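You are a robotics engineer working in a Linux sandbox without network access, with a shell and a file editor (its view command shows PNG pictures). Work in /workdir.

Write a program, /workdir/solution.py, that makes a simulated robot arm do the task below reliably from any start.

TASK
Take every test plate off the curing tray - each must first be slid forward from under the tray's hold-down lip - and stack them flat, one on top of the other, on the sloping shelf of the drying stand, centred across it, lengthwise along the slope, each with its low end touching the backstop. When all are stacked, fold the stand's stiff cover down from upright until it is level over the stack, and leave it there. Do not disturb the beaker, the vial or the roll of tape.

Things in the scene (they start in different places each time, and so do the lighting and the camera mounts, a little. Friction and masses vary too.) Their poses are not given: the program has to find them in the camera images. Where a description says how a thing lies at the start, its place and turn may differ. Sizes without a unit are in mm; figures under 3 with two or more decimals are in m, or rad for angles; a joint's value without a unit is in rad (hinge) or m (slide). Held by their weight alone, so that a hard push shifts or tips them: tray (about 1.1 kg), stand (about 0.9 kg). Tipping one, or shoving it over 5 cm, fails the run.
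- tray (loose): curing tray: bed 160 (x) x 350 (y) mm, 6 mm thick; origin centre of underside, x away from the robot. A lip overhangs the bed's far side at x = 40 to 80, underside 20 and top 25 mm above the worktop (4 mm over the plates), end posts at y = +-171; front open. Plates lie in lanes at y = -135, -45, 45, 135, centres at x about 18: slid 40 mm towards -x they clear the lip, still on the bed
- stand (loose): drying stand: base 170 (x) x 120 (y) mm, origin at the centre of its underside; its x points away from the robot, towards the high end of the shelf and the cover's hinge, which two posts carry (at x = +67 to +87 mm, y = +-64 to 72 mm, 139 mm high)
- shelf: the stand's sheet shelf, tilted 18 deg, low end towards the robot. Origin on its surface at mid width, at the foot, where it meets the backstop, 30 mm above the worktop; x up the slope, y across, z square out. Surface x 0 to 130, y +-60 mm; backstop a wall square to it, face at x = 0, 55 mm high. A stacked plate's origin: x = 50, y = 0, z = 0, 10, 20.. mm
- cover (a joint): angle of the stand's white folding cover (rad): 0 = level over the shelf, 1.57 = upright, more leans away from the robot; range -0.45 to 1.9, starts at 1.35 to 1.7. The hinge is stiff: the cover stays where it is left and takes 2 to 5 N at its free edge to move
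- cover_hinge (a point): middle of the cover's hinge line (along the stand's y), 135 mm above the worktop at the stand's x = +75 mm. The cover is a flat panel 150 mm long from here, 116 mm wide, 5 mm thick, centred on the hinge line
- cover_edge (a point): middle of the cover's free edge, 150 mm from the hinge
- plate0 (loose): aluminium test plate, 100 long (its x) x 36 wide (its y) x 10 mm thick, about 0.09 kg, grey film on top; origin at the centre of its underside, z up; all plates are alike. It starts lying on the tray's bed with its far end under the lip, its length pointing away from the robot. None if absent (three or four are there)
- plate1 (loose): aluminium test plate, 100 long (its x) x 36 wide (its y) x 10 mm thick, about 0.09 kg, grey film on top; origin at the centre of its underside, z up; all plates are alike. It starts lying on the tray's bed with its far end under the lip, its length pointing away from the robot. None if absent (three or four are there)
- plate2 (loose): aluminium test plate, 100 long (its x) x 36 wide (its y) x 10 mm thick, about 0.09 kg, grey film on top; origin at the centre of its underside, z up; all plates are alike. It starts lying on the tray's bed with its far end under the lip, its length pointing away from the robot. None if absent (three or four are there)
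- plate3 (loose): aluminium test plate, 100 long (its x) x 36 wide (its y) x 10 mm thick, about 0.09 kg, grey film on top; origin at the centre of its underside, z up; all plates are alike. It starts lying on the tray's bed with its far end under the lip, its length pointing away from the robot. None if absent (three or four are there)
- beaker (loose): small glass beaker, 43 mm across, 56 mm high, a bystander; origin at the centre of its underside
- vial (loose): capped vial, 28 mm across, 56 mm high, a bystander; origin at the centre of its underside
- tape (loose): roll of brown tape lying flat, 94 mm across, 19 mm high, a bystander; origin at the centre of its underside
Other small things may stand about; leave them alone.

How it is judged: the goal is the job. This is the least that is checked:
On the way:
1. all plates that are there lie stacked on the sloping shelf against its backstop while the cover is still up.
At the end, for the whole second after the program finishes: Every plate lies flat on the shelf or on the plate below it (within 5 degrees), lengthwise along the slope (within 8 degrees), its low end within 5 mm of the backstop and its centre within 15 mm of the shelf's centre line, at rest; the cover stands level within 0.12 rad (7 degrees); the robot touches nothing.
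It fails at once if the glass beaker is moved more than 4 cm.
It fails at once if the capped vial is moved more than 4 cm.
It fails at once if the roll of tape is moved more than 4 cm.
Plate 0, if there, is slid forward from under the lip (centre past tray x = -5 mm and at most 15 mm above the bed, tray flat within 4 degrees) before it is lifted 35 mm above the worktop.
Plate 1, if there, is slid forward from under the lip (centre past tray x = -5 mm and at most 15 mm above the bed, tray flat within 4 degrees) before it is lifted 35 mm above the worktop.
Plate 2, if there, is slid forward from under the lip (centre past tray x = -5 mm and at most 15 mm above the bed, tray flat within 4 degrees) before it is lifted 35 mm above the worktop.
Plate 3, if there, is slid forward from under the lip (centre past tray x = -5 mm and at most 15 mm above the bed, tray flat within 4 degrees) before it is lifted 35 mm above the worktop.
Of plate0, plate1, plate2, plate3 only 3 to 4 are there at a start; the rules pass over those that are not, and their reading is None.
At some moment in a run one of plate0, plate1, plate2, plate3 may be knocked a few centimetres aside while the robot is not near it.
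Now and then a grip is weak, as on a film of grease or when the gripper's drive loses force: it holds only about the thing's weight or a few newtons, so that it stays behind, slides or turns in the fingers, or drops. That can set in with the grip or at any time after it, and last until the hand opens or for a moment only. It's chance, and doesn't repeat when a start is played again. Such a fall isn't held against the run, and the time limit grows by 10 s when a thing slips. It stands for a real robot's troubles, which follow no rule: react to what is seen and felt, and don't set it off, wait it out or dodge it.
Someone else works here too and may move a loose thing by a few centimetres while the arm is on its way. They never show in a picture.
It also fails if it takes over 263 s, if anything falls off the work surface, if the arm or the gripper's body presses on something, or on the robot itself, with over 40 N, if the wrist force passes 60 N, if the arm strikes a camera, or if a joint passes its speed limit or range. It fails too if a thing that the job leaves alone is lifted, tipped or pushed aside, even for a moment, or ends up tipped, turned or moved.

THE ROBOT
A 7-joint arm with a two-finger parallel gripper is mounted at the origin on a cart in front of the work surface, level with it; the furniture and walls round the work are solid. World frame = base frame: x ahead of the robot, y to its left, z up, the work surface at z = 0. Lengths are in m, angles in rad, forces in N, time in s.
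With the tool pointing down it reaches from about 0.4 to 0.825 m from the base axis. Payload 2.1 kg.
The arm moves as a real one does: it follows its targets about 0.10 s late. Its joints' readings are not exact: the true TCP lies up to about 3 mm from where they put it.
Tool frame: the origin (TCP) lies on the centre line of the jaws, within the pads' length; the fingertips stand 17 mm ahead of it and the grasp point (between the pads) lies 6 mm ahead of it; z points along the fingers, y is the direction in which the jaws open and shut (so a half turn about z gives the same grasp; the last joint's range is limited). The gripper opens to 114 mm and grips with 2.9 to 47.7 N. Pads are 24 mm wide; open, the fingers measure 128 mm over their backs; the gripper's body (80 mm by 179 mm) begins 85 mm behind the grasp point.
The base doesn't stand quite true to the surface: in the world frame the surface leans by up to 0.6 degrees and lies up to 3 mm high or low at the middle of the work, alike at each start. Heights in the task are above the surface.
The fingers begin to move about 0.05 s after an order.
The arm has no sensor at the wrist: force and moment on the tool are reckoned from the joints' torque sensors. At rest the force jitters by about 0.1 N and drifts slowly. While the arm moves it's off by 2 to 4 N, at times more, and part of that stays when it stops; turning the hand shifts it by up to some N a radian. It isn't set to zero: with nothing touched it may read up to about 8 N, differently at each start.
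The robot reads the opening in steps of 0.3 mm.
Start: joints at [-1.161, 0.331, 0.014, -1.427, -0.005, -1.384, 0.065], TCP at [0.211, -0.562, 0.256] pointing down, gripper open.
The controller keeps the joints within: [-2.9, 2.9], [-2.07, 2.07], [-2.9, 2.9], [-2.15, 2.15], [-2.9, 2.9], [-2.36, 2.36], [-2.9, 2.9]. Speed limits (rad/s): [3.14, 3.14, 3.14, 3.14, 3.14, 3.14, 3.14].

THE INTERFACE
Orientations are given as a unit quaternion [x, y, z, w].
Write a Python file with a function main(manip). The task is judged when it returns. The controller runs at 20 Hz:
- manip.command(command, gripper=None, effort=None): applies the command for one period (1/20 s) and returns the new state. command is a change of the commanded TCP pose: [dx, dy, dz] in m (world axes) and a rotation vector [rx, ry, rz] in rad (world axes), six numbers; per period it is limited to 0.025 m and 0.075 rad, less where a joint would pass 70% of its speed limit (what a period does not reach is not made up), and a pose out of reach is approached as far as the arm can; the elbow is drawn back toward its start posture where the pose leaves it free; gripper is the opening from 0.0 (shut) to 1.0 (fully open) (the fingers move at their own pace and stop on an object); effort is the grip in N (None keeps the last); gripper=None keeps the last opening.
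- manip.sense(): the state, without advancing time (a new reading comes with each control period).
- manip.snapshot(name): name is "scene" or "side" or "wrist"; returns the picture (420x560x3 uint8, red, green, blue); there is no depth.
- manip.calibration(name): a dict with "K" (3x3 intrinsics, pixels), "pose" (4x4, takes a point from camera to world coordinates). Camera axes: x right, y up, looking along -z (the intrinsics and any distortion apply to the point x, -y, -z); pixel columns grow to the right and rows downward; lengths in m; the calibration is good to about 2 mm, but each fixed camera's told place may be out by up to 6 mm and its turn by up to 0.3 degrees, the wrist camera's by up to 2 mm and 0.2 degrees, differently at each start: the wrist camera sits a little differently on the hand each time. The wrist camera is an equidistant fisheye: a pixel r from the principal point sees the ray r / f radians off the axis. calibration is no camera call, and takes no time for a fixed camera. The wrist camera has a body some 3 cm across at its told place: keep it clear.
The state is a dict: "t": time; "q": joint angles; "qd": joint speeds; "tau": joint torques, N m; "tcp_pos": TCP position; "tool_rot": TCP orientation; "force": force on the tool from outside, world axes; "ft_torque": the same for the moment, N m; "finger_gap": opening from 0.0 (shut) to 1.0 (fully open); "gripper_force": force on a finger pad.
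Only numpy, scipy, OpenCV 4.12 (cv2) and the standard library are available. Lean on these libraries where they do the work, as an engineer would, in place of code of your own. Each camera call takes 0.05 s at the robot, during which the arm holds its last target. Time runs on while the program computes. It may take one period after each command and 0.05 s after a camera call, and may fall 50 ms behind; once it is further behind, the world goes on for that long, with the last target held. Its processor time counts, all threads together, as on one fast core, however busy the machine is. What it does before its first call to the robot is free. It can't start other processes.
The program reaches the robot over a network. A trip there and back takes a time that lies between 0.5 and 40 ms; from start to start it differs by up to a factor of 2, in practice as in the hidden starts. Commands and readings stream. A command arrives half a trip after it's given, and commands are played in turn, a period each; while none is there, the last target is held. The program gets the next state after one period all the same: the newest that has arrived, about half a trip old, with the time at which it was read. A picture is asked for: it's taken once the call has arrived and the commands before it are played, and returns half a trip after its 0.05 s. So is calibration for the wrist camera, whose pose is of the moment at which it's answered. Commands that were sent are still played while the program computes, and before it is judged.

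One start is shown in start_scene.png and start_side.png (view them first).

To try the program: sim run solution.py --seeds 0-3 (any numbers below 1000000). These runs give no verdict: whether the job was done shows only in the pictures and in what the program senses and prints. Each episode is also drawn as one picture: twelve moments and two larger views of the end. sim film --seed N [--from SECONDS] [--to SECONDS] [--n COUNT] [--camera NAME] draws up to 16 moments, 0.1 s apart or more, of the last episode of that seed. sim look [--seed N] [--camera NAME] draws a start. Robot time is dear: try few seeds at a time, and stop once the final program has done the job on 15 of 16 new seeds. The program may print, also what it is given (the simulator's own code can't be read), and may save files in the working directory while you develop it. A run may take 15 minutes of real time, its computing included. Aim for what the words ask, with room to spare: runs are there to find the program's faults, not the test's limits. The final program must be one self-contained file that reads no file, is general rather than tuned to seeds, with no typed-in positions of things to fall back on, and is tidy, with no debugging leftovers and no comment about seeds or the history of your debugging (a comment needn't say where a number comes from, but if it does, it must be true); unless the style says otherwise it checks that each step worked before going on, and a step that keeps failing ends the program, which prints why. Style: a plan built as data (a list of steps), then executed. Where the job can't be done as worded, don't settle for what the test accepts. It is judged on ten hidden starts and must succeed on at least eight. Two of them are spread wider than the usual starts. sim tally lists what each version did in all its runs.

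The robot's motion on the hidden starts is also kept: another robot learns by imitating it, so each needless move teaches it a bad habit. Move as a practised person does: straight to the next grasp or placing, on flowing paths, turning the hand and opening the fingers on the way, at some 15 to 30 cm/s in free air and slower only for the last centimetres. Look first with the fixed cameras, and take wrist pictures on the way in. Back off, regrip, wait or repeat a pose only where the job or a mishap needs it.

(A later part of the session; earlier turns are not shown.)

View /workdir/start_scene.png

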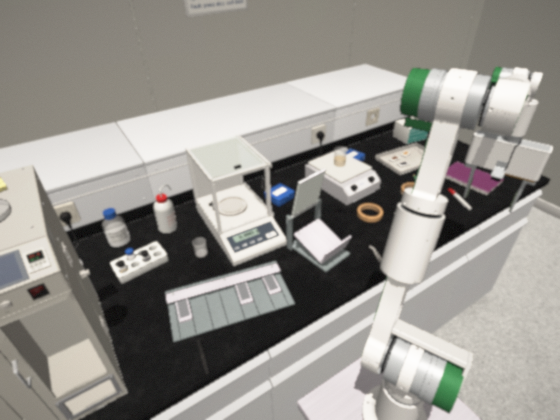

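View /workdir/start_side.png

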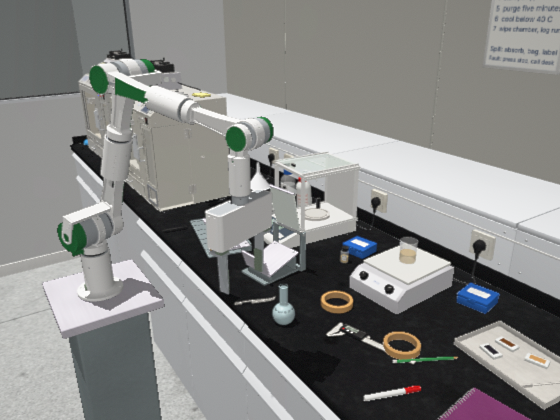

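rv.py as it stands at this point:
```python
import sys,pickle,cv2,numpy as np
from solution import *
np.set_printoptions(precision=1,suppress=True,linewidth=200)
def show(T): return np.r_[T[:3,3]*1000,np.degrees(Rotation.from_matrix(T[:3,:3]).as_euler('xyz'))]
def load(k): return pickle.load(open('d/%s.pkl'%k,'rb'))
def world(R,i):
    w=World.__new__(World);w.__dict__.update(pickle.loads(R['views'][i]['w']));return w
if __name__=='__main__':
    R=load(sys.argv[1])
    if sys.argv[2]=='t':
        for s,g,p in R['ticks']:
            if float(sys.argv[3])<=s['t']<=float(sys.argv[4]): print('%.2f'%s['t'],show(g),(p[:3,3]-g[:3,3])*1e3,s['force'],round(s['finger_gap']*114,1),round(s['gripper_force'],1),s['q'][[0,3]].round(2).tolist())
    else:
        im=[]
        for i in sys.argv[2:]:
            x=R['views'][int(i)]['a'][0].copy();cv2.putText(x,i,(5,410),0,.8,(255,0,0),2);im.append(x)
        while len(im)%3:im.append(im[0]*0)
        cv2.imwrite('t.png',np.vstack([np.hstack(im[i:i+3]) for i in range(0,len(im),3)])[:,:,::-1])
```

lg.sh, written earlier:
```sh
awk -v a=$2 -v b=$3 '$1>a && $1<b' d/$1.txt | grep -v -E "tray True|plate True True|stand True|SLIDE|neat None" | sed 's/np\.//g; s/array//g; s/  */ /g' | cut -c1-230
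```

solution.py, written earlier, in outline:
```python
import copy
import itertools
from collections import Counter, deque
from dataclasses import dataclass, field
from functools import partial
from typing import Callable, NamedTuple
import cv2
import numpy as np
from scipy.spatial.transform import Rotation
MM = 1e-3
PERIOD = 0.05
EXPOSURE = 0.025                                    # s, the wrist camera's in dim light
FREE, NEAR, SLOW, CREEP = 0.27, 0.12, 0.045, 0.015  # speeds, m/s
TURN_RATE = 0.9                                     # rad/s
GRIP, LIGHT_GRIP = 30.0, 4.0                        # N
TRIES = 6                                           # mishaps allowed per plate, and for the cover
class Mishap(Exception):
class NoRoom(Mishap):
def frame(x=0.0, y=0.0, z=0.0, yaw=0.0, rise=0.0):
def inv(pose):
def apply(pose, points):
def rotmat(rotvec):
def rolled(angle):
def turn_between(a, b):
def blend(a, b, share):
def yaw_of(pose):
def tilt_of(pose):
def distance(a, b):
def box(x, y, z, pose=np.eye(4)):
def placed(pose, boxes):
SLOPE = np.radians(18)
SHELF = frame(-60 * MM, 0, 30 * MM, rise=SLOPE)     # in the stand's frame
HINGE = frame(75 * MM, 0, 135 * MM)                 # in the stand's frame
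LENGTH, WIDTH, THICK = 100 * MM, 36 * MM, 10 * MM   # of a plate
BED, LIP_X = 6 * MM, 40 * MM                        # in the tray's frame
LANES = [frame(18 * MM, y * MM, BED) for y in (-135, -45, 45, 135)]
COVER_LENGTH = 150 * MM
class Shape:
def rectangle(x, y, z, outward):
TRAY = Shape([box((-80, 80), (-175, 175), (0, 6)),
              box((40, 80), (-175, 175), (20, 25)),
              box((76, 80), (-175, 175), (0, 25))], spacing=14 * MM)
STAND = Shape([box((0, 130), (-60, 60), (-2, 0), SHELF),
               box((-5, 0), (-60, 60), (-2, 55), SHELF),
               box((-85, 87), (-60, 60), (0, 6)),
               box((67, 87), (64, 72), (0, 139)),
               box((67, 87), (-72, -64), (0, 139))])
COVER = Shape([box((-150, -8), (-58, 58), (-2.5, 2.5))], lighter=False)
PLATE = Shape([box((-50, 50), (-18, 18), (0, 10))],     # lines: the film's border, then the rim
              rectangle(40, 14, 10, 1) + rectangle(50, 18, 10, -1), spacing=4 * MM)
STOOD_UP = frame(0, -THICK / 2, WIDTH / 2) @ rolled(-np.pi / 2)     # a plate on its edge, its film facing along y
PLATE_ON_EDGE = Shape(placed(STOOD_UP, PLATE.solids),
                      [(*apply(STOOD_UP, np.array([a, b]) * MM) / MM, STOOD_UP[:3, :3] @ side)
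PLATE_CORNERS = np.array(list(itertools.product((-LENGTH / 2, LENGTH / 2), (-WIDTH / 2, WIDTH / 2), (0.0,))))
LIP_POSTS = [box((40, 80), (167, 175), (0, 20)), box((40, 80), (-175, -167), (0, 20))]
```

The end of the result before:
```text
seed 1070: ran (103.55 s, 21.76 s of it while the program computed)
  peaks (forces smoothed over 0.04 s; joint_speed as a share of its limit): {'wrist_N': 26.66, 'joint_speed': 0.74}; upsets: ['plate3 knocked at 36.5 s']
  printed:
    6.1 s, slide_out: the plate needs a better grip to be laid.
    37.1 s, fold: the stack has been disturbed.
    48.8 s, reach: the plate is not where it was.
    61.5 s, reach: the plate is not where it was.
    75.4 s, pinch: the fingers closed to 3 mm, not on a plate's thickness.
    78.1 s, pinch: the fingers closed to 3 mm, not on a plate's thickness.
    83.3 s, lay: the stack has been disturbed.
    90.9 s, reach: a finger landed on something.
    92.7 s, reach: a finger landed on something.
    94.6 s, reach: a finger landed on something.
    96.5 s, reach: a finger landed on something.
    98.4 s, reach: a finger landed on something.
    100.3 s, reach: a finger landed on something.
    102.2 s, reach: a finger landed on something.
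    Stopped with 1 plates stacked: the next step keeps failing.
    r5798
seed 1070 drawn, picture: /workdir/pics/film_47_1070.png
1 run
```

```bash
cd /workdir && sh lg.sh r5798 36 84 | grep -v grasp; python3 rv.py r5798 30 31 32 33 34 35 36 37 38 39 40 41
```

View /workdir/t.png

```text
36.46 view 27
36.46 cover True 1.562 7
36.83 view 28
36.83 seating (2, True_) [48.6 -0.8 17.4 0. 0. 0. ]
36.83 neat False 7
37.09 view 29
37.09 seating (2, True_) [48.9 -1.2 15.5 0. 0. 0.1]
37.09 neat False 8
37.09 ## 37.1 s, fold: the stack has been disturbed.
37.09 LET_GO
37.44 SEARCH_FOR
37.51 view 30
37.51 seating (1, True_) [47.3 -1.4 11.9 0.1 -1.6 0. ]
37.51 seating (1, True_) [46.5 -1.4 12.1 0. -0. -0.1]
37.51 seating (1, True_) [46.5 -1.4 12.1 0. -0. -0.1]
37.51 recount False 4 0 True [] 1094
40.00 view 31
40.00 seating (2, True_) [49.7 -0.8 17. 0. 0. -0.1]
40.00 seating (2, True_) [49.7 -0.8 17. 0. 0. -0.1]
40.00 seating (2, True_) [49.7 -0.8 17. 0. 0. -0.1]
40.00 recount False 4 0 True [] 1063
42.71 view 32
42.71 seating (2, True_) [49.5 -0.3 19.1 1.4 0.4 -0.4]
42.71 seating (2, True_) [49.5 -0.9 18.2 0. 0. -0.3]
42.71 seating (2, True_) [49.5 -0.9 18.2 0. 0. -0.3]
42.71 recount False 4 0 True [] 1079
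46.46 view 33
46.46 seating (2, True_) [50.4 -0.5 18.7 0. -0. 0.1]
46.46 seating (3, False_) [ 59.6 -37. 30.3 -7.5 -0.1 -0. ]
46.46 seating (2, True_) [50.4 -0.4 18.7 0. -0. 0.1]
46.46 seating (2, False_) [ 59.8 -32.1 18. -0. -0. -0. ]
46.46 seating (2, True_) [50.4 -0.4 18.7 0. -0. 0.1]
46.46 recount True 3 0 False [([ 478.7, -123.9, 64.7, 0.1, -18.1, 10.4])] 1090
46.46 REACH
48.08 view 34
48.08 plate False False [ -51.8 -330.3 61.5 0. -18.1 7.1] 107
48.79 view 35
48.79 plate False False [ -50.9 -329. 62.1 -0. -18.1 7.1] 99
48.79 ## 48.8 s, reach: the plate is not where it was.
48.79 LET_GO
49.27 SEARCH_FOR
49.33 view 36
49.33 plate False False [ -53.2 -329.5 63.1 -0.1 -18.1 7. ] 91
49.33 seating (2, True_) [48.9 -0.7 17.3 -0.9 1. -0.1]
49.33 seating (2, True_) [49.7 -0.6 18.7 -0. 0. -0.2]
49.33 seating (2, True_) [49.7 -0.6 18.7 -0. 0. -0.2]
49.33 recount False 3 1 False [] 1047
51.06 view 37
51.06 seating (2, True_) [49.8 -1. 17. -2.9 -0.2 -0.1]
51.06 seating (2, True_) [49.7 -0.5 16.7 -0. 0. -0.1]
51.06 seating (2, True_) [49.7 -0.5 16.7 -0. 0. -0.1]
51.06 recount False 3 1 False [] 978
52.68 view 38
52.68 seating (2, True_) [49.8 -0.9 16.7 0. 0. -0.1]
52.68 seating (2, True_) [49.8 -0.9 17. 0. 0. -0.1]
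52.68 seating (2, True_) [49.8 -0.9 17. 0. 0. -0.1]
52.68 recount False 3 1 False [] 839
54.32 view 39
54.32 seating (2, True_) [49.6 -0.8 17.3 0. 0. -0.1]
54.32 seating (2, True_) [49.7 -0.8 17.3 0. 0. -0.1]
54.32 seating (2, True_) [49.7 -0.8 17.3 0. 0. -0.1]
54.32 recount False 3 1 False [] 979
56.42 view 40
56.42 seating (2, True_) [49.6 -1. 17.8 0.6 0.3 -0.3]
56.42 seating (2, True_) [49.6 -1.2 17.6 0. 0. -0.2]
56.42 seating (2, True_) [49.6 -1.2 17.6 0. 0. -0.2]
56.42 recount False 3 1 False [] 855
58.66 view 41
58.66 seating (1, False_) [70.3 43.5 8.9 11.3 -1.2 1.2]
58.66 seating (1, False_) [70.3 43.5 8.9 11.3 -1.2 1.2]
58.66 seating (2, False_) [ 57.2 26.1 18. -90. -0. 0. ]
58.66 recount True 3 0 False [([480.7, -45.9, 60.9, 11. , -19.2, 11.6])] 891
58.66 REACH
60.46 view 42
60.46 plate False False [ -50.4 -252.3 60. 10.7 -19.1 8.1] 102
61.48 view 43
61.48 plate False False [ -51.2 -254.1 59.9 10.9 -19.2 8.1] 99
61.48 ## 61.5 s, reach: the plate is not where it was.
61.48 LET_GO
61.96 SEARCH_FOR
62.02 view 44
62.02 plate False False [ -49.4 -252.6 57.1 11.2 -19.2 8.1] 103
62.02 seating (2, True_) [48.4 -0.9 17.6 0. 1.2 -0.1]
62.02 seating (2, True_) [49.2 -0.8 18.8 0. 0. 0. ]
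62.02 seating (2, True_) [49.2 -0.8 18.8 0. 0. 0. ]
62.02 recount False 3 1 False [] 1054
63.88 view 45
63.88 seating (2, True_) [49.5 -1.1 16.9 0. 0. -0. ]
63.88 seating (2, True_) [49.5 -1. 17.3 0. 0. -0. ]
63.88 seating (2, True_) [49.5 -1. 17.3 0. 0. -0. ]
63.88 recount False 3 1 False [] 1026
65.62 view 46
65.62 seating (2, True_) [50. -0.8 17.6 0. 0. -0.1]
65.62 seating (2, True_) [50. -0.8 17.6 0. 0. -0.1]
65.62 seating (2, True_) [50. -0.8 17.6 0. 0. -0.1]
65.62 recount False 3 1 False [] 1003
67.30 view 47
67.30 seating (2, True_) [49.6 -0.8 16.6 0. 0. -0. ]
67.30 seating (2, True_) [49.6 -0.8 16.6 0. 0. -0. ]
67.30 seating (2, True_) [49.6 -0.8 16.6 0. 0. -0. ]
67.30 recount False 3 1 False [] 1061
69.40 view 48
69.40 seating (2, True_) [49.5 -1.1 17.1 0.6 0.6 -0.5]
69.40 seating (2, True_) [49.5 -1.4 16.8 0. 0. -0.2]
69.40 seating (2, True_) [49.5 -1.4 16.8 0. 0. -0.2]
69.40 recount False 3 1 False [] 1006
71.71 view 49
71.71 seating (2, False_) [ 56.1 26.4 18. -90. -0. 0.4]
71.71 recount True 3 0 False [([467.9, -66. , 64.8, -90. , -18. , 10.8])] 919
71.71 PINCH
75.42 ## 75.4 s, pinch: the fingers closed to 3 mm, not on a plate's thickness.
75.42 LET_GO
75.97 SEARCH_FOR
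76.03 view 50
76.03 plate True False [ -63.5 -271.2 60.6 -90. -18.1 7.3] 0
76.03 recount True 3 0 False [([466.4, -66.8, 63.6, -90. , -18. , 11. ])] 0
76.03 PINCH
78.09 ## 78.1 s, pinch: the fingers closed to 3 mm, not on a plate's thickness.
78.09 LET_GO
78.64 SEARCH_FOR
78.70 view 51
78.70 plate True False [ -63.5 -271.2 60.4 -90.1 -18.1 7.3] 0
78.70 seating (0, False_) [45.8 0.6 -8.2 5.1 6.8 -1. ]
78.70 seating (2, False_) [ 50.5 -26.7 19.7 22.5 0.4 -0.2]
78.70 seating (0, False_) [45.8 0.6 -8.2 5.1 6.8 -1. ]
78.70 seating (2, False_) [ 50.5 -26.7 19.7 22.5 0.4 -0.2]
78.70 recount True 2 0 True [([469.6, -92.3, 35.1, 5.5, -11.3, 9.5]), ([ 470.5, -120. , 63.1, 22.7, -17.7, 10.4])] 727
78.70 REACH
80.56 view 52
80.56 plate True False [ -73.2 -281.1 -1.4 4.9 -11.6 8.6] 11
80.56 seating (1, False_) [ 49.6 -25.3 5.2 22.5 0.3 0.2]
80.56 plate True False [ -60.3 -323. 46. 22.5 -17.9 7. ] 11
81.38 GRIP
81.62 gripped [ 1.4 0. -7. 0. -6.8 0. ]
81.62 LAY
82.99 view 53
82.99 held [ 1.8 -1.2 -5.3 -0.1 -7.2 -0. ] 11
82.99 seating (0, True_) [49.6 0.7 -1.8 0. -0. -0.2]
82.99 neat False 7
83.30 view 54
83.30 seating (0, True_) [49.5 0.8 -2. 0. -0. -0.1]
83.30 neat False 7
83.30 ## 83.3 s, lay: the stack has been disturbed.
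83.30 LET_GO
```

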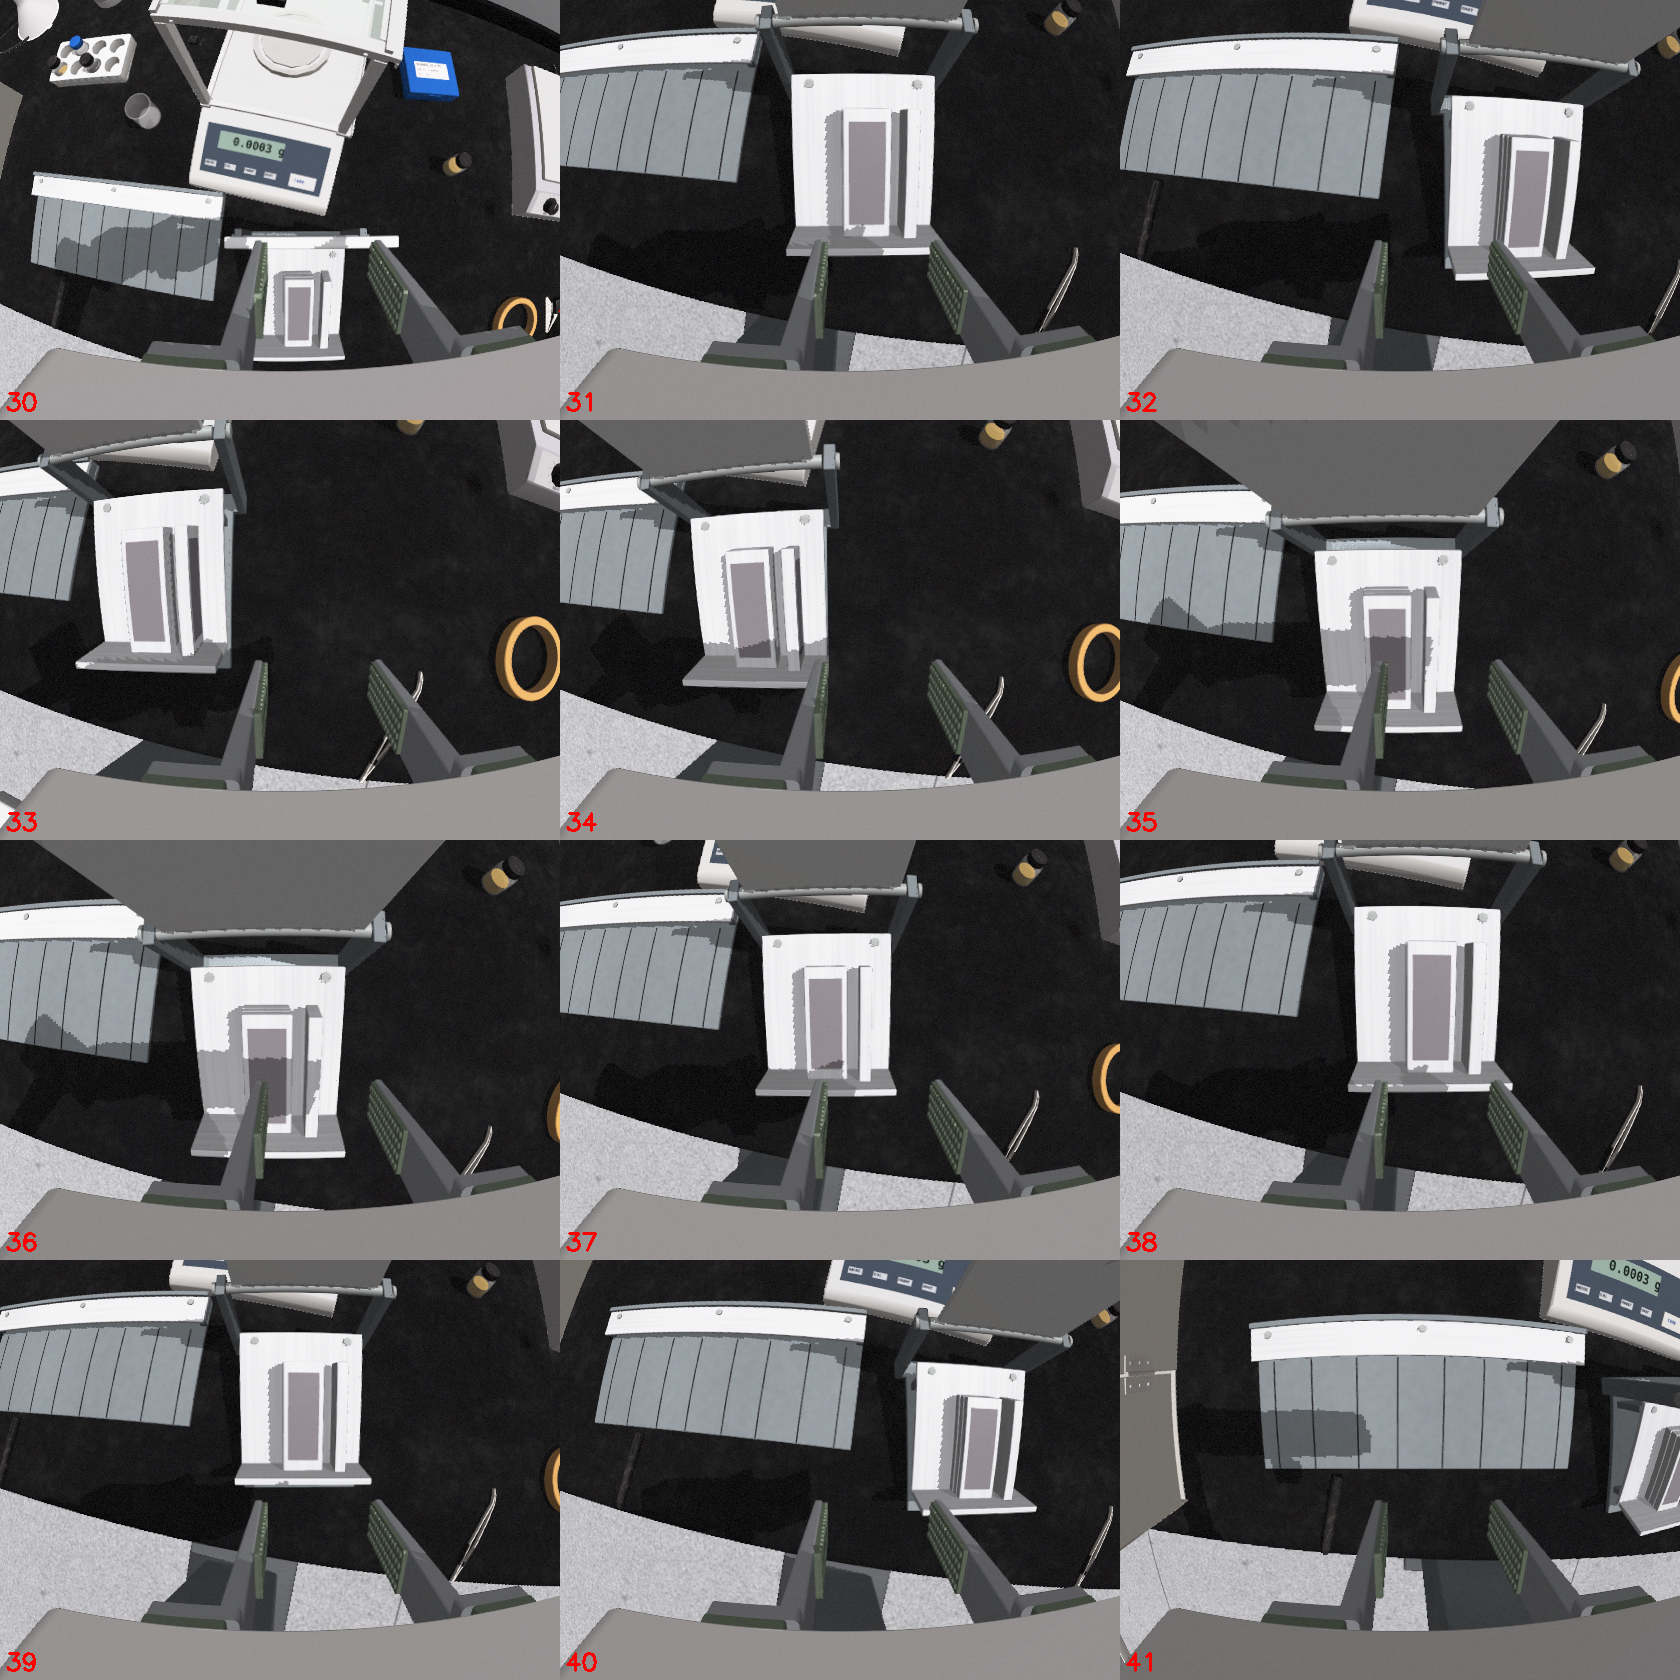

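```bash
cd /workdir && cat > b7.py <<'E'
from rv import *
import solution as S
np.set_printoptions(precision=2)
st=World.settled
def settled(s,v,f):
    print('    flat',show(inv(s.shelf)@f.pose).round(0),f.lines,round(f.support,2),f.count,round(distance(v.pose,f.pose),2));return st(s,v,f)
World.settled=settled
for k in sys.argv[1:]:
    R=load(k);cur=None
    for l in R['log']:
        a=l.split()
        if a[1]=='view':cur=int(a[2])
        if a[1]=='recount' and int(a[-1])>200 and (k!='r5798' or cur in(31,32,33,34,41,49,51)):
            w=world(R,cur);v=View(*R['views'][cur]['a']);w.see_tray(v);w.see_stand(v);print(k,cur)
            w.loose=[p for p in w.loose if w.on_tray(p.pose)]
            w.unknown_plates(v,R['views'][cur]['hand'])
            for turn in(0,np.pi):
                spot=w.shelf@seat(0)@frame(yaw=turn)@frame(y=.04)
                if apply(inv(spot),v.eye)[1]>.04:
                    e=v.visible(PLATE_ON_EDGE,spot,w.screens())
                    if len(e)<30: continue
                    for s in search(v,e,spot,span(.012,.002),span(.018,.002),span(.35,.07),2):
                        f=refine(v,PLATE_ON_EDGE,s,FLAT,w.screens());print('    edge',show(inv(w.shelf)@f.pose).round(0),f.lines,round(f.support,2),f.count)
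E
python3 b7.py r5798 r2534 r2508 r2388 r2290 r2268 r3093; python3 - <<'E'
from rv import *
R=load('r5798')
cv2.imwrite('t.png',np.hstack([cv2.resize(R['views'][i]['a'][0][y:y+200,x:x+180,::-1],None,fx=3.5,fy=3.5,interpolation=cv2.INTER_CUBIC) for i,x,y in((33,70,60),(32,310,90),(49,380,110))]))
E
```

View /workdir/t.png

```text
r5798 31
    flat [50. -1. 17.  0.  0. -0.] [1.   1.   1.   1.   1.   1.   1.   0.49] 0.96 122 0.27
r5798 32
    flat [50. -0. 19.  1.  0. -0.] [1. 1. 1. 1. 1. 1. 0. 1.] 1.0 110 0.29
    edge [36. 59.  0.  0. -0.  2.] [0.65 0.   0.   0.33 0.11 1.   0.67 0.  ] 0.41 120
    edge [55. 60.  0.  0.  0.  2.] [0.55 0.   0.   0.   0.06 1.   0.33 0.35] 0.36 120
r5798 33
    flat [50. -0. 19.  0. -0.  0.] [1.   1.   1.   1.   1.   0.34 1.   0.15] 0.8 122 0.29
    flat [ 60. -37.  30.  -8.  -0.  -0.] [1.   1.   0.28 0.62 0.16 0.78 0.17 0.01] 0.59 122 0.26
    edge [ 51. -34.  -0.   0.   0. 179.] [0.75 0.6  1.   0.33 0.02 0.   0.   0.78] 0.35 120
    edge [  38.  -25.   -0.   -0.   -0. -180.] [0.   0.   0.03 0.   1.   1.   0.07 0.  ] 0.45 99
r5798 41
    flat [70. 44.  9. 11. -1.  1.] [0.95 1.   0.14 1.   0.88 0.01 0.6  0.02] 0.61 122 0.41
    edge [57. 31.  0.  0. -0.  0.] [1.   1.   0.69 0.02 0.92 0.01 0.02 0.  ] 0.56 117
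    edge [35. 20.  0. -0. -0. 20.] [0.3  0.35 0.   0.13 0.33 0.05 0.   0.36] 0.26 99
r5798 49
    edge [56. 31.  0.  0. -0.  0.] [0.99 1.   0.67 0.09 0.88 0.01 0.   0.12] 0.56 119
    edge [35. 23.  0.  0. -0. 16.] [0.41 0.42 0.   0.13 0.23 0.   0.   0.1 ] 0.24 99
r5798 51
    flat [46.  1. -8.  5.  7. -1.] [0.69 1.   1.   1.   0.08 1.   0.   1.  ] 0.91 73 0.24
    flat [ 50. -27.  20.  23.   0.  -0.] [1.  0.9 0.  1.  1.  1.  0.  1. ] 0.99 69 0.22
r2534 5
    flat [-85.  48.  -4.  -5.  17. -16.] [1.   1.   1.   1.   1.   1.   1.   0.67] 0.98 118 0.31
r2534 30
    flat [50. 39. -2. -0.  0.  0.] [1.   1.   1.   1.   0.97 0.42 1.   0.42] 0.83 119 0.29
    flat [50. -4.  7.  0.  0. -0.] [1.   1.   1.   1.   0.4  0.76 1.   0.96] 0.83 122 0.28
r2534 31
    flat [49. 38. -4. -3.  4.  0.] [1.   1.   1.   1.   0.45 0.37 1.   0.01] 0.68 122 0.34
    flat [49. -4.  6.  0.  3. -0.] [1.   1.   1.   1.   0.4  0.22 1.   0.34] 0.67 122 0.33
r2534 36
    flat [50. -0.  9. -0. -0. -0.] [1.   1.   1.   1.   0.18 0.66 1.   1.  ] 0.76 122 0.21
    flat [50. 38. -1. -0.  0.  0.] [1.   1.   0.5  1.   0.91 0.13 0.75 1.  ] 0.82 102 0.22
r2534 38
    flat [49.  2.  8. -0.  2. -0.] [1.   1.   1.   1.   0.36 0.93 0.   1.  ] 0.84 113 0.22
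    flat [50. 38. -1.  0.  0. -0.] [1.   1.   0.   1.   0.57 0.27 0.75 1.  ] 0.74 102 0.23
r2534 40
    flat [50. 50. -1. -0. -0.  0.] [1.   1.   1.   1.   0.21 1.   1.   0.95] 0.83 122 0.23
    flat [50.  2.  9. -0. -1.  0.] [1.   1.   0.16 1.   0.18 0.92 0.25 0.94] 0.77 100 0.23
r2508 18
    flat [ 50. -39.  -1.  -0.  -0.  -0.] [1.   1.   1.   1.   1.   1.   1.   0.95] 1.0 119 0.3
    flat [49.  1. -3.  0.  0. -0.] [1.   1.   1.   1.   0.91 0.32 1.   0.97] 0.84 122 0.29
r2508 21
    flat [50.  1. -2. -0.  0. -0.] [1.   1.   1.   1.   1.   0.3  1.   0.97] 0.83 105 0.24
    flat [ 50. -54.  -2.   0.  -0.  -0.] [1.   1.   1.   1.   1.   0.12 0.97 1.  ] 0.82 122 0.24
r2388 17
r2388 18
    flat [49.  2. -6.  4.  3.  0.] [1.   1.   1.   1.   0.46 0.94 0.   0.97] 0.87 113 0.33
    flat [50. 39. -2. -0.  0. -0.] [1.   1.   1.   1.   0.92 0.34 0.83 0.57] 0.8 119 0.32
r2388 19
    flat [51.  1. -1. -0. -0.  1.] [1.   1.   1.   1.   1.   0.89 1.   1.  ] 0.98 122 0.46
    edge [  50.  -32.    0.    0.    0. -179.] [1.   0.01 0.13 0.22 0.77 0.   0.64 0.25] 0.41 120
r2388 20
    flat [50. 38. -3.  0.  0. -0.] [1.   1.   1.   1.   1.   1.   1.   0.97] 1.0 122 0.34
    flat [50.  1. -3.  1.  0.  0.] [1.   1.   1.   1.   0.1  1.   1.   0.84] 0.8 122 0.35
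    flat [-104.  223.  -27.    5.   17.   15.] [0.97 0.56 0.6  0.29 0.65 0.64 0.   0.07] 0.6 96 0.42
    edge [53. 54.  0. -0.  0. -2.] [0.05 0.4  0.17 0.46 0.44 0.48 1.   0.78] 0.43 120
    edge [52. 21.  0.  0.  0. 10.] [0.26 0.11 0.01 0.67 0.22 0.09 0.23 0.94] 0.25 120
r2388 23
    flat [50. 52. -0.  2. -1.  0.] [1.   1.   1.   1.   0.27 1.   1.   0.99] 0.85 122 0.23
    flat [50.  0. -3. -1.  1.  1.] [1.   1.   0.25 1.   0.   1.   0.25 0.95] 0.75 103 0.24
r2290 11
    edge [46. 33.  0.  0.  0. 17.] [0.   1.   0.02 0.   0.   1.   0.   0.  ] 0.85 33
    edge [60. 38.  0.  0. -0. 18.] [0.   1.   0.04 0.   0.   1.   0.01 0.  ] 0.78 36
r2290 12
    flat [52. 30. -6. -2.  2. 18.] [1.   1.   1.   1.   0.93 0.51 1.   0.89] 0.88 121 0.32
r2290 29
    flat [ 14. 464. -31.  -1.  18.  -6.] [1. 1. 1. 1. 1. 1. 1. 1.] 1.0 122 0.22
r2290 33
    edge [53. 57.  0. -0.  0. -0.] [0.03 0.01 0.   0.   0.17 1.   0.99 0.  ] 0.44 76
    edge [48. 57. -0. -0.  0. -0.] [0.04 0.01 0.01 0.17 0.13 1.   1.   0.02] 0.39 85
r2290 34
    flat [ 52. -12.  17.   3.   1. -20.] [1.   1.   1.   1.   0.9  1.   1.   0.58] 0.95 121 0.3
r2268 4
    flat [-102. -109.    1.    5.   17.   17.] [1. 1. 1. 1. 1. 1. 1. 0.] 0.93 122 0.31
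r2268 14
    flat [ 25. -25.  37.   4.  33.   8.] [0.85 1.   1.   1.   0.49 0.88 0.   0.74] 0.83 104 0.24
r2268 24
    flat [49. -4. 20.  1.  0. -0.] [1.   1.   1.   1.   0.33 0.96 0.   1.  ] 0.84 113 0.21
r2268 29
    flat [50. -4. 19. -1.  0.  0.] [1.   1.   1.   1.   1.   0.3  0.95 1.  ] 0.83 104 0.24
    flat [   8. -101.  -35.   -8.   17.  -29.] [0.78 1.   1.   1.   1.   0.52 1.   1.  ] 0.86 114 0.31
r3093 7
    flat [ 49. -12.  -3.  -0.   0.   0.] [1.   1.   0.   1.   0.64 0.74 0.   1.  ] 0.86 90 0.22
```

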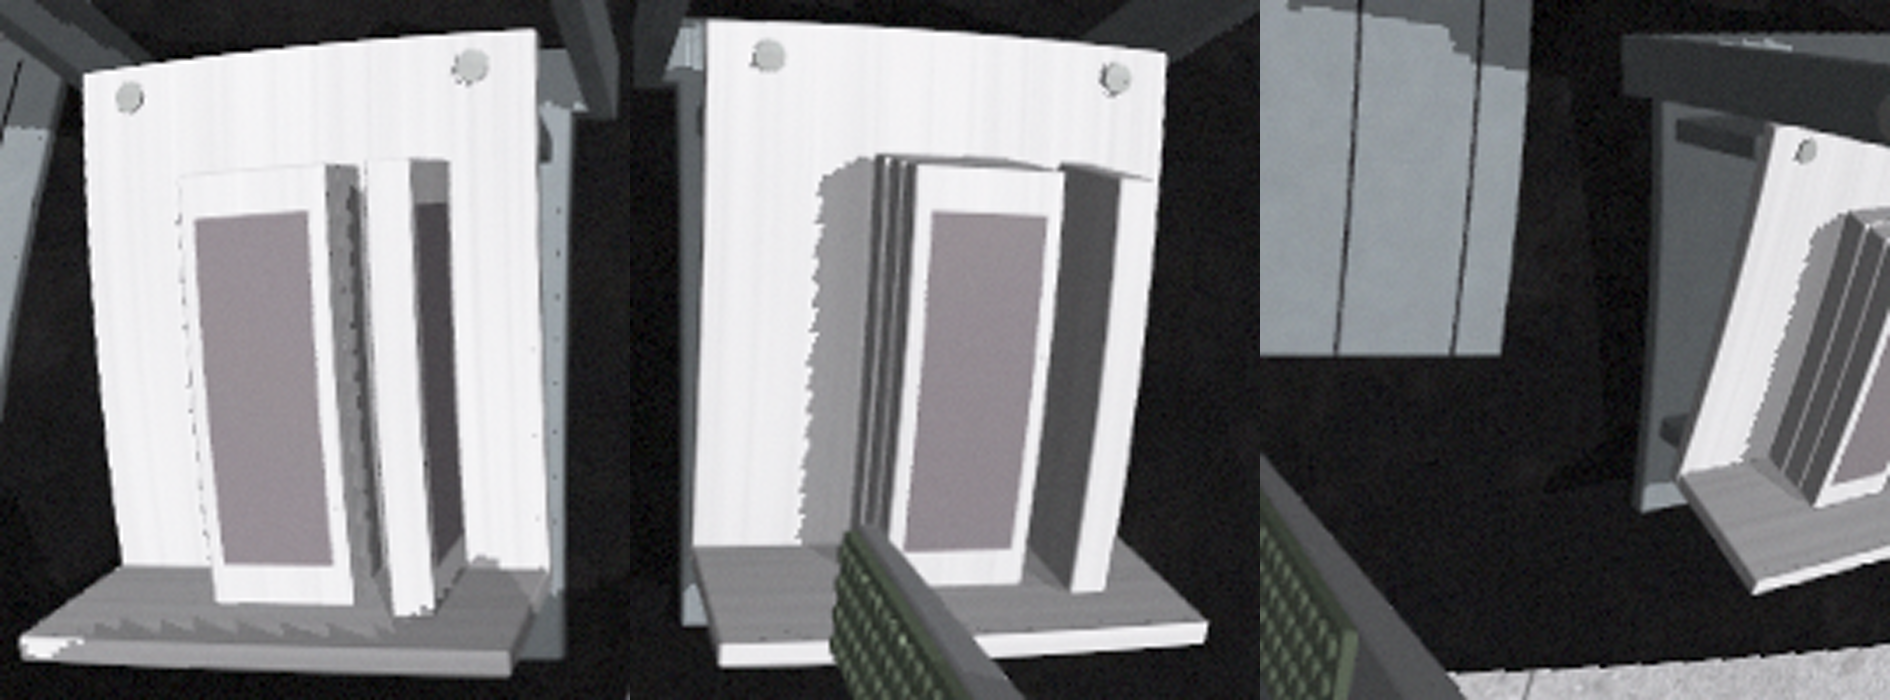

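```bash
cd /workdir && python3 - <<'E'
from rv import *
R=load('r5798');w=world(R,50)
for s,g,p in R['ticks']:
    if 73.6<s['t']<76: print('%.2f'%s['t'],show(inv(w.shelf)@p)[:3],show(inv(w.shelf)@g)[2].round(1),s['force'],round(s['finger_gap']*114,1),round(s['gripper_force'],1))
print([(round(s['t'],2),s['force']) for s,g,p in R['ticks'] if np.linalg.norm(s['force'])>20])
E
python3 rv.py r5798 50 51 52; sh lg.sh r5798 84 93 | cut -c1-200
```

View /workdir/t.png

```text
73.62 [ 79.7 111.7  94.2] 88.9 [0.7 3.1 0.1] 28.1 0.0
73.67 [ 77.2 102.2  92.8] 87.6 [ 0.6  3.9 -0.7] 28.1 0.0
73.72 [74.7 92.8 91.4] 86.2 [ 0.8  4.7 -1.2] 28.1 0.0
73.78 [72.2 83.4 90. ] 84.9 [ 2.2  2.8 -0.7] 28.1 0.0
73.83 [69.7 74.1 88.6] 83.5 [-0.   4.5 -1.5] 28.1 0.0
73.88 [67.3 64.9 87.1] 81.7 [-0.2  5.5 -1.2] 28.1 0.0
73.92 [65.  55.9 85.9] 79.3 [ 1.   4.5 -1.1] 28.1 0.0
73.97 [62.9 46.9 84.4] 75.8 [ 1.6  5.7 -1.6] 28.1 0.0
74.03 [60.6 38.5 82.1] 71.1 [1.5 3.3 0.4] 28.1 0.0
74.08 [58.2 30.8 79.1] 65.7 [0.8 2.8 0.8] 28.1 0.0
74.12 [57.6 27.6 74.6] 59.9 [1.2 2.8 1.5] 28.1 0.0
74.17 [57.5 27.4 69.1] 54.4 [-0.3  1.9  1. ] 28.1 0.0
74.22 [58.  28.8 63.1] 49.5 [1.3 2.2 1.6] 28.1 0.0
74.28 [58.6 31.2 57.4] 45.6 [ 2.2  1.9 -0.5] 28.1 0.0
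74.33 [58.7 31.4 52.5] 42.5 [1.5 2.3 0. ] 28.1 0.0
74.38 [58.6 31.  48.5] 40.0 [ 0.5  2.8 -2.1] 28.1 0.0
74.42 [58.4 30.6 44.9] 37.8 [ 0.7  3.8 -1. ] 28.1 0.0
74.47 [58.  30.5 41.7] 35.8 [ 0.6  3.6 -1.7] 28.1 0.0
74.53 [57.5 30.4 38.9] 34.4 [-1.3  2.8 -2.1] 28.1 0.0
74.58 [57.1 30.4 36.5] 33.5 [-1.4  3.9 -0.7] 28.1 0.0
74.62 [56.6 30.4 34.7] 33.1 [-0.1  2.8  0.3] 28.1 0.0
74.67 [56.3 30.5 33.6] 33.0 [ 0.6  2.2 -0.2] 28.1 0.0
74.72 [56.2 30.5 32.9] 33.0 [0.8 2.5 0.2] 28.1 0.0
74.78 [56.1 30.5 32.6] 32.6 [1.  2.7 0.2] 28.1 0.0
74.83 [56.1 30.6 32.4] 31.9 [0.8 3.  0.8] 28.1 0.0
74.88 [56.1 30.6 31.9] 31.1 [1.  2.2 0.3] 28.1 0.0
74.92 [56.1 30.7 31.3] 30.4 [1.6 2.8 0.1] 28.1 0.0
74.97 [56.  30.9 30.5] 29.6 [1.9 3.1 1.1] 28.1 0.0
75.03 [56.  30.9 29.8] 28.9 [2.  3.  0.6] 28.1 0.0
75.08 [56.  31.  29.1] 28.3 [1.4 2.9 0.4] 28.1 0.0
75.12 [55.9 31.1 28.4] 28.0 [1.6 2.  0. ] 28.1 0.0
75.17 [55.9 31.1 28.1] 28.0 [-0.   2.7  2.9] 27.9 2.0
75.22 [56.  30.  28.1] 28.0 [0.1 2.9 2.4] 25.8 1.4
75.28 [55.8 28.5 28.1] 28.0 [1.7 5.1 1. ] 20.7 0.6
75.33 [55.6 28.6 28. ] 28.0 [1.1 4.1 1.8] 14.4 1.5
75.38 [55.6 28.6 28. ] 28.0 [1.2 4.2 1. ] 7.8 1.2
75.42 [55.7 29.4 27.9] 28.0 [2.1 2.5 0.1] 2.9 0.6
75.47 [56.  30.8 27.6] 28.0 [ 1.8  4.3 -0.3] 0.9 0.4
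75.53 [56.  31.7 27.5] 28.0 [1.4 4.2 2.1] 3.2 1.4
75.58 [56.3 33.1 27.3] 28.0 [1.  4.6 1.3] 8.3 1.2
75.62 [56.4 33.  27.3] 28.0 [0.6 4.1 1.3] 14.4 1.1
75.67 [56.4 33.1 27.3] 28.0 [0.7 4.3 1.8] 21.0 1.2
75.72 [56.4 33.1 27.3] 28.0 [1.2 4.1 1.9] 27.6 1.2
75.78 [56.5 33.3 27.3] 27.3 [0.4 4.2 2.3] 34.5 1.4
75.83 [56.4 33.1 27.3] 27.3 [0.1 3.5 2.3] 41.4 1.4
75.88 [56.5 33.2 27.3] 27.3 [0.8 4.1 2.4] 48.0 1.4
75.92 [56.5 33.  27.3] 27.3 [1.3 3.5 1.5] 54.0 1.1
75.97 [56.5 33.1 27.3] 27.3 [0.6 4.1 2.3] 56.6 1.4
[(92.73, array([-2.4,  4.5, 21. ])), (94.62, array([-5.2,  5.1, 20.5])), (96.5, array([-4.4,  3.7, 21.6])), (98.38, array([-4. ,  4. , 19.9])), (100.27, array([-2.6,  5.1, 20.6])), (102.14, array([-3.7,  4.2, 22. ])), (102.19, array([-6.8,  5.4, 30.7]))]
86.70 SEARCH_FOR
86.76 view 55
86.76 stand False [483.6 -90.5 0.8 -0.1 -0.1 10.6] 4
86.76 plate True False [ -74.2 -281.4 3.1 4.7 -11.6 8.6] 0
86.76 recount False 2 0 True [([457.4, -77.1, 1.6, 5. , -11.6, 12.2]), ([490.7, 161.1, 5.5, 0.2, 0. , 3.7])] 11
88.58 view 56
88.58 plate True False [ -72.3 -280.9 -2.5 5. -11.6 8.6] 0
88.58 seating (0, True_) [49.7 1.1 -3.5 2.1 1.8 -0.1]
88.58 seating (0, True_) [49.9 0.7 -2.7 0. 0. -0.1]
88.58 seating (0, True_) [49.9 0.7 -2.7 0. 0. -0.1]
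88.58 recount True 1 0 False [([457.4, -77.1, 1.6, 5. , -11.6, 12.2]), ([488.7, 157.3, 10. , -0. , 0. , 3.8]), ([ 498.4, -190.7, 4.3, -0. , -0. , 2.2])] 763
88.58 REACH
88.58 grasp [0. 0. 4.9 0. 6.9 0. ] (0.058, True_, float64(173.33961856801292)) 7
89.84 view 57
89.84 plate True False [ -72.6 -280.4 -3.2 5. -11.6 8.6] 0
89.84 plate True False [ -39. -396.7 0.1 -0. -0. -1.5] 15
89.84 grasp [0. 0. 4.9 0. 6.9 0. ] (0.058, True_, float64(169.47492063846394)) 12
90.35 view 58
90.35 plate True False [ -73.7 -281.3 -1.4 5. -11.6 8.4] 0
90.35 plate True False [ -41.1 -396.3 5.5 -0. 0.1 -1.6] 16
90.35 grasp [0. 0. 4.9 0. 6.9 0. ] (0.058, True_, float64(169.47492063846394)) 7
90.87 ## 90.9 s, reach: a finger landed on something.
90.87 LET_GO
91.22 SEARCH_FOR
91.28 view 59
91.28 tray False [512.2 208.5 3.2 0. -0. 3.8] 2
91.28 plate True False [ -73.7 -281.3 -1.4 5. -11.6 8.4] 0
91.28 plate True False [ -41. -396.2 4.9 0. 0.1 -1.6] 11
91.28 recount True 1 0 False [([457.4, -77.1, 1.6, 5. , -11.6, 12.2]), ([489.5, 157.1, 9. , -0. , -0. , 3.6]), ([ 497.7, -189.6, 7.9, 0. , 0. , 2.2])] 31
91.28 REACH
91.28 grasp [0. 0. 4.9 0. 6.9 0. ] (0.058, True_, float64(163.68488018038568)) 7
92.22 view 60
92.22 plate True False [ -73.7 -281.4 -1.1 4.9 -11.6 8.5] 0
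92.22 plate True False [ -40.7 -396.3 5.8 0. 0. -1.5] 11
92.22 grasp [0. 0. 4.9 0. 6.9 0. ] (0.058, True_, float64(163.68488018038568)) 7
92.73 ## 92.7 s, reach: a finger landed on something.
92.73 LET_GO
```

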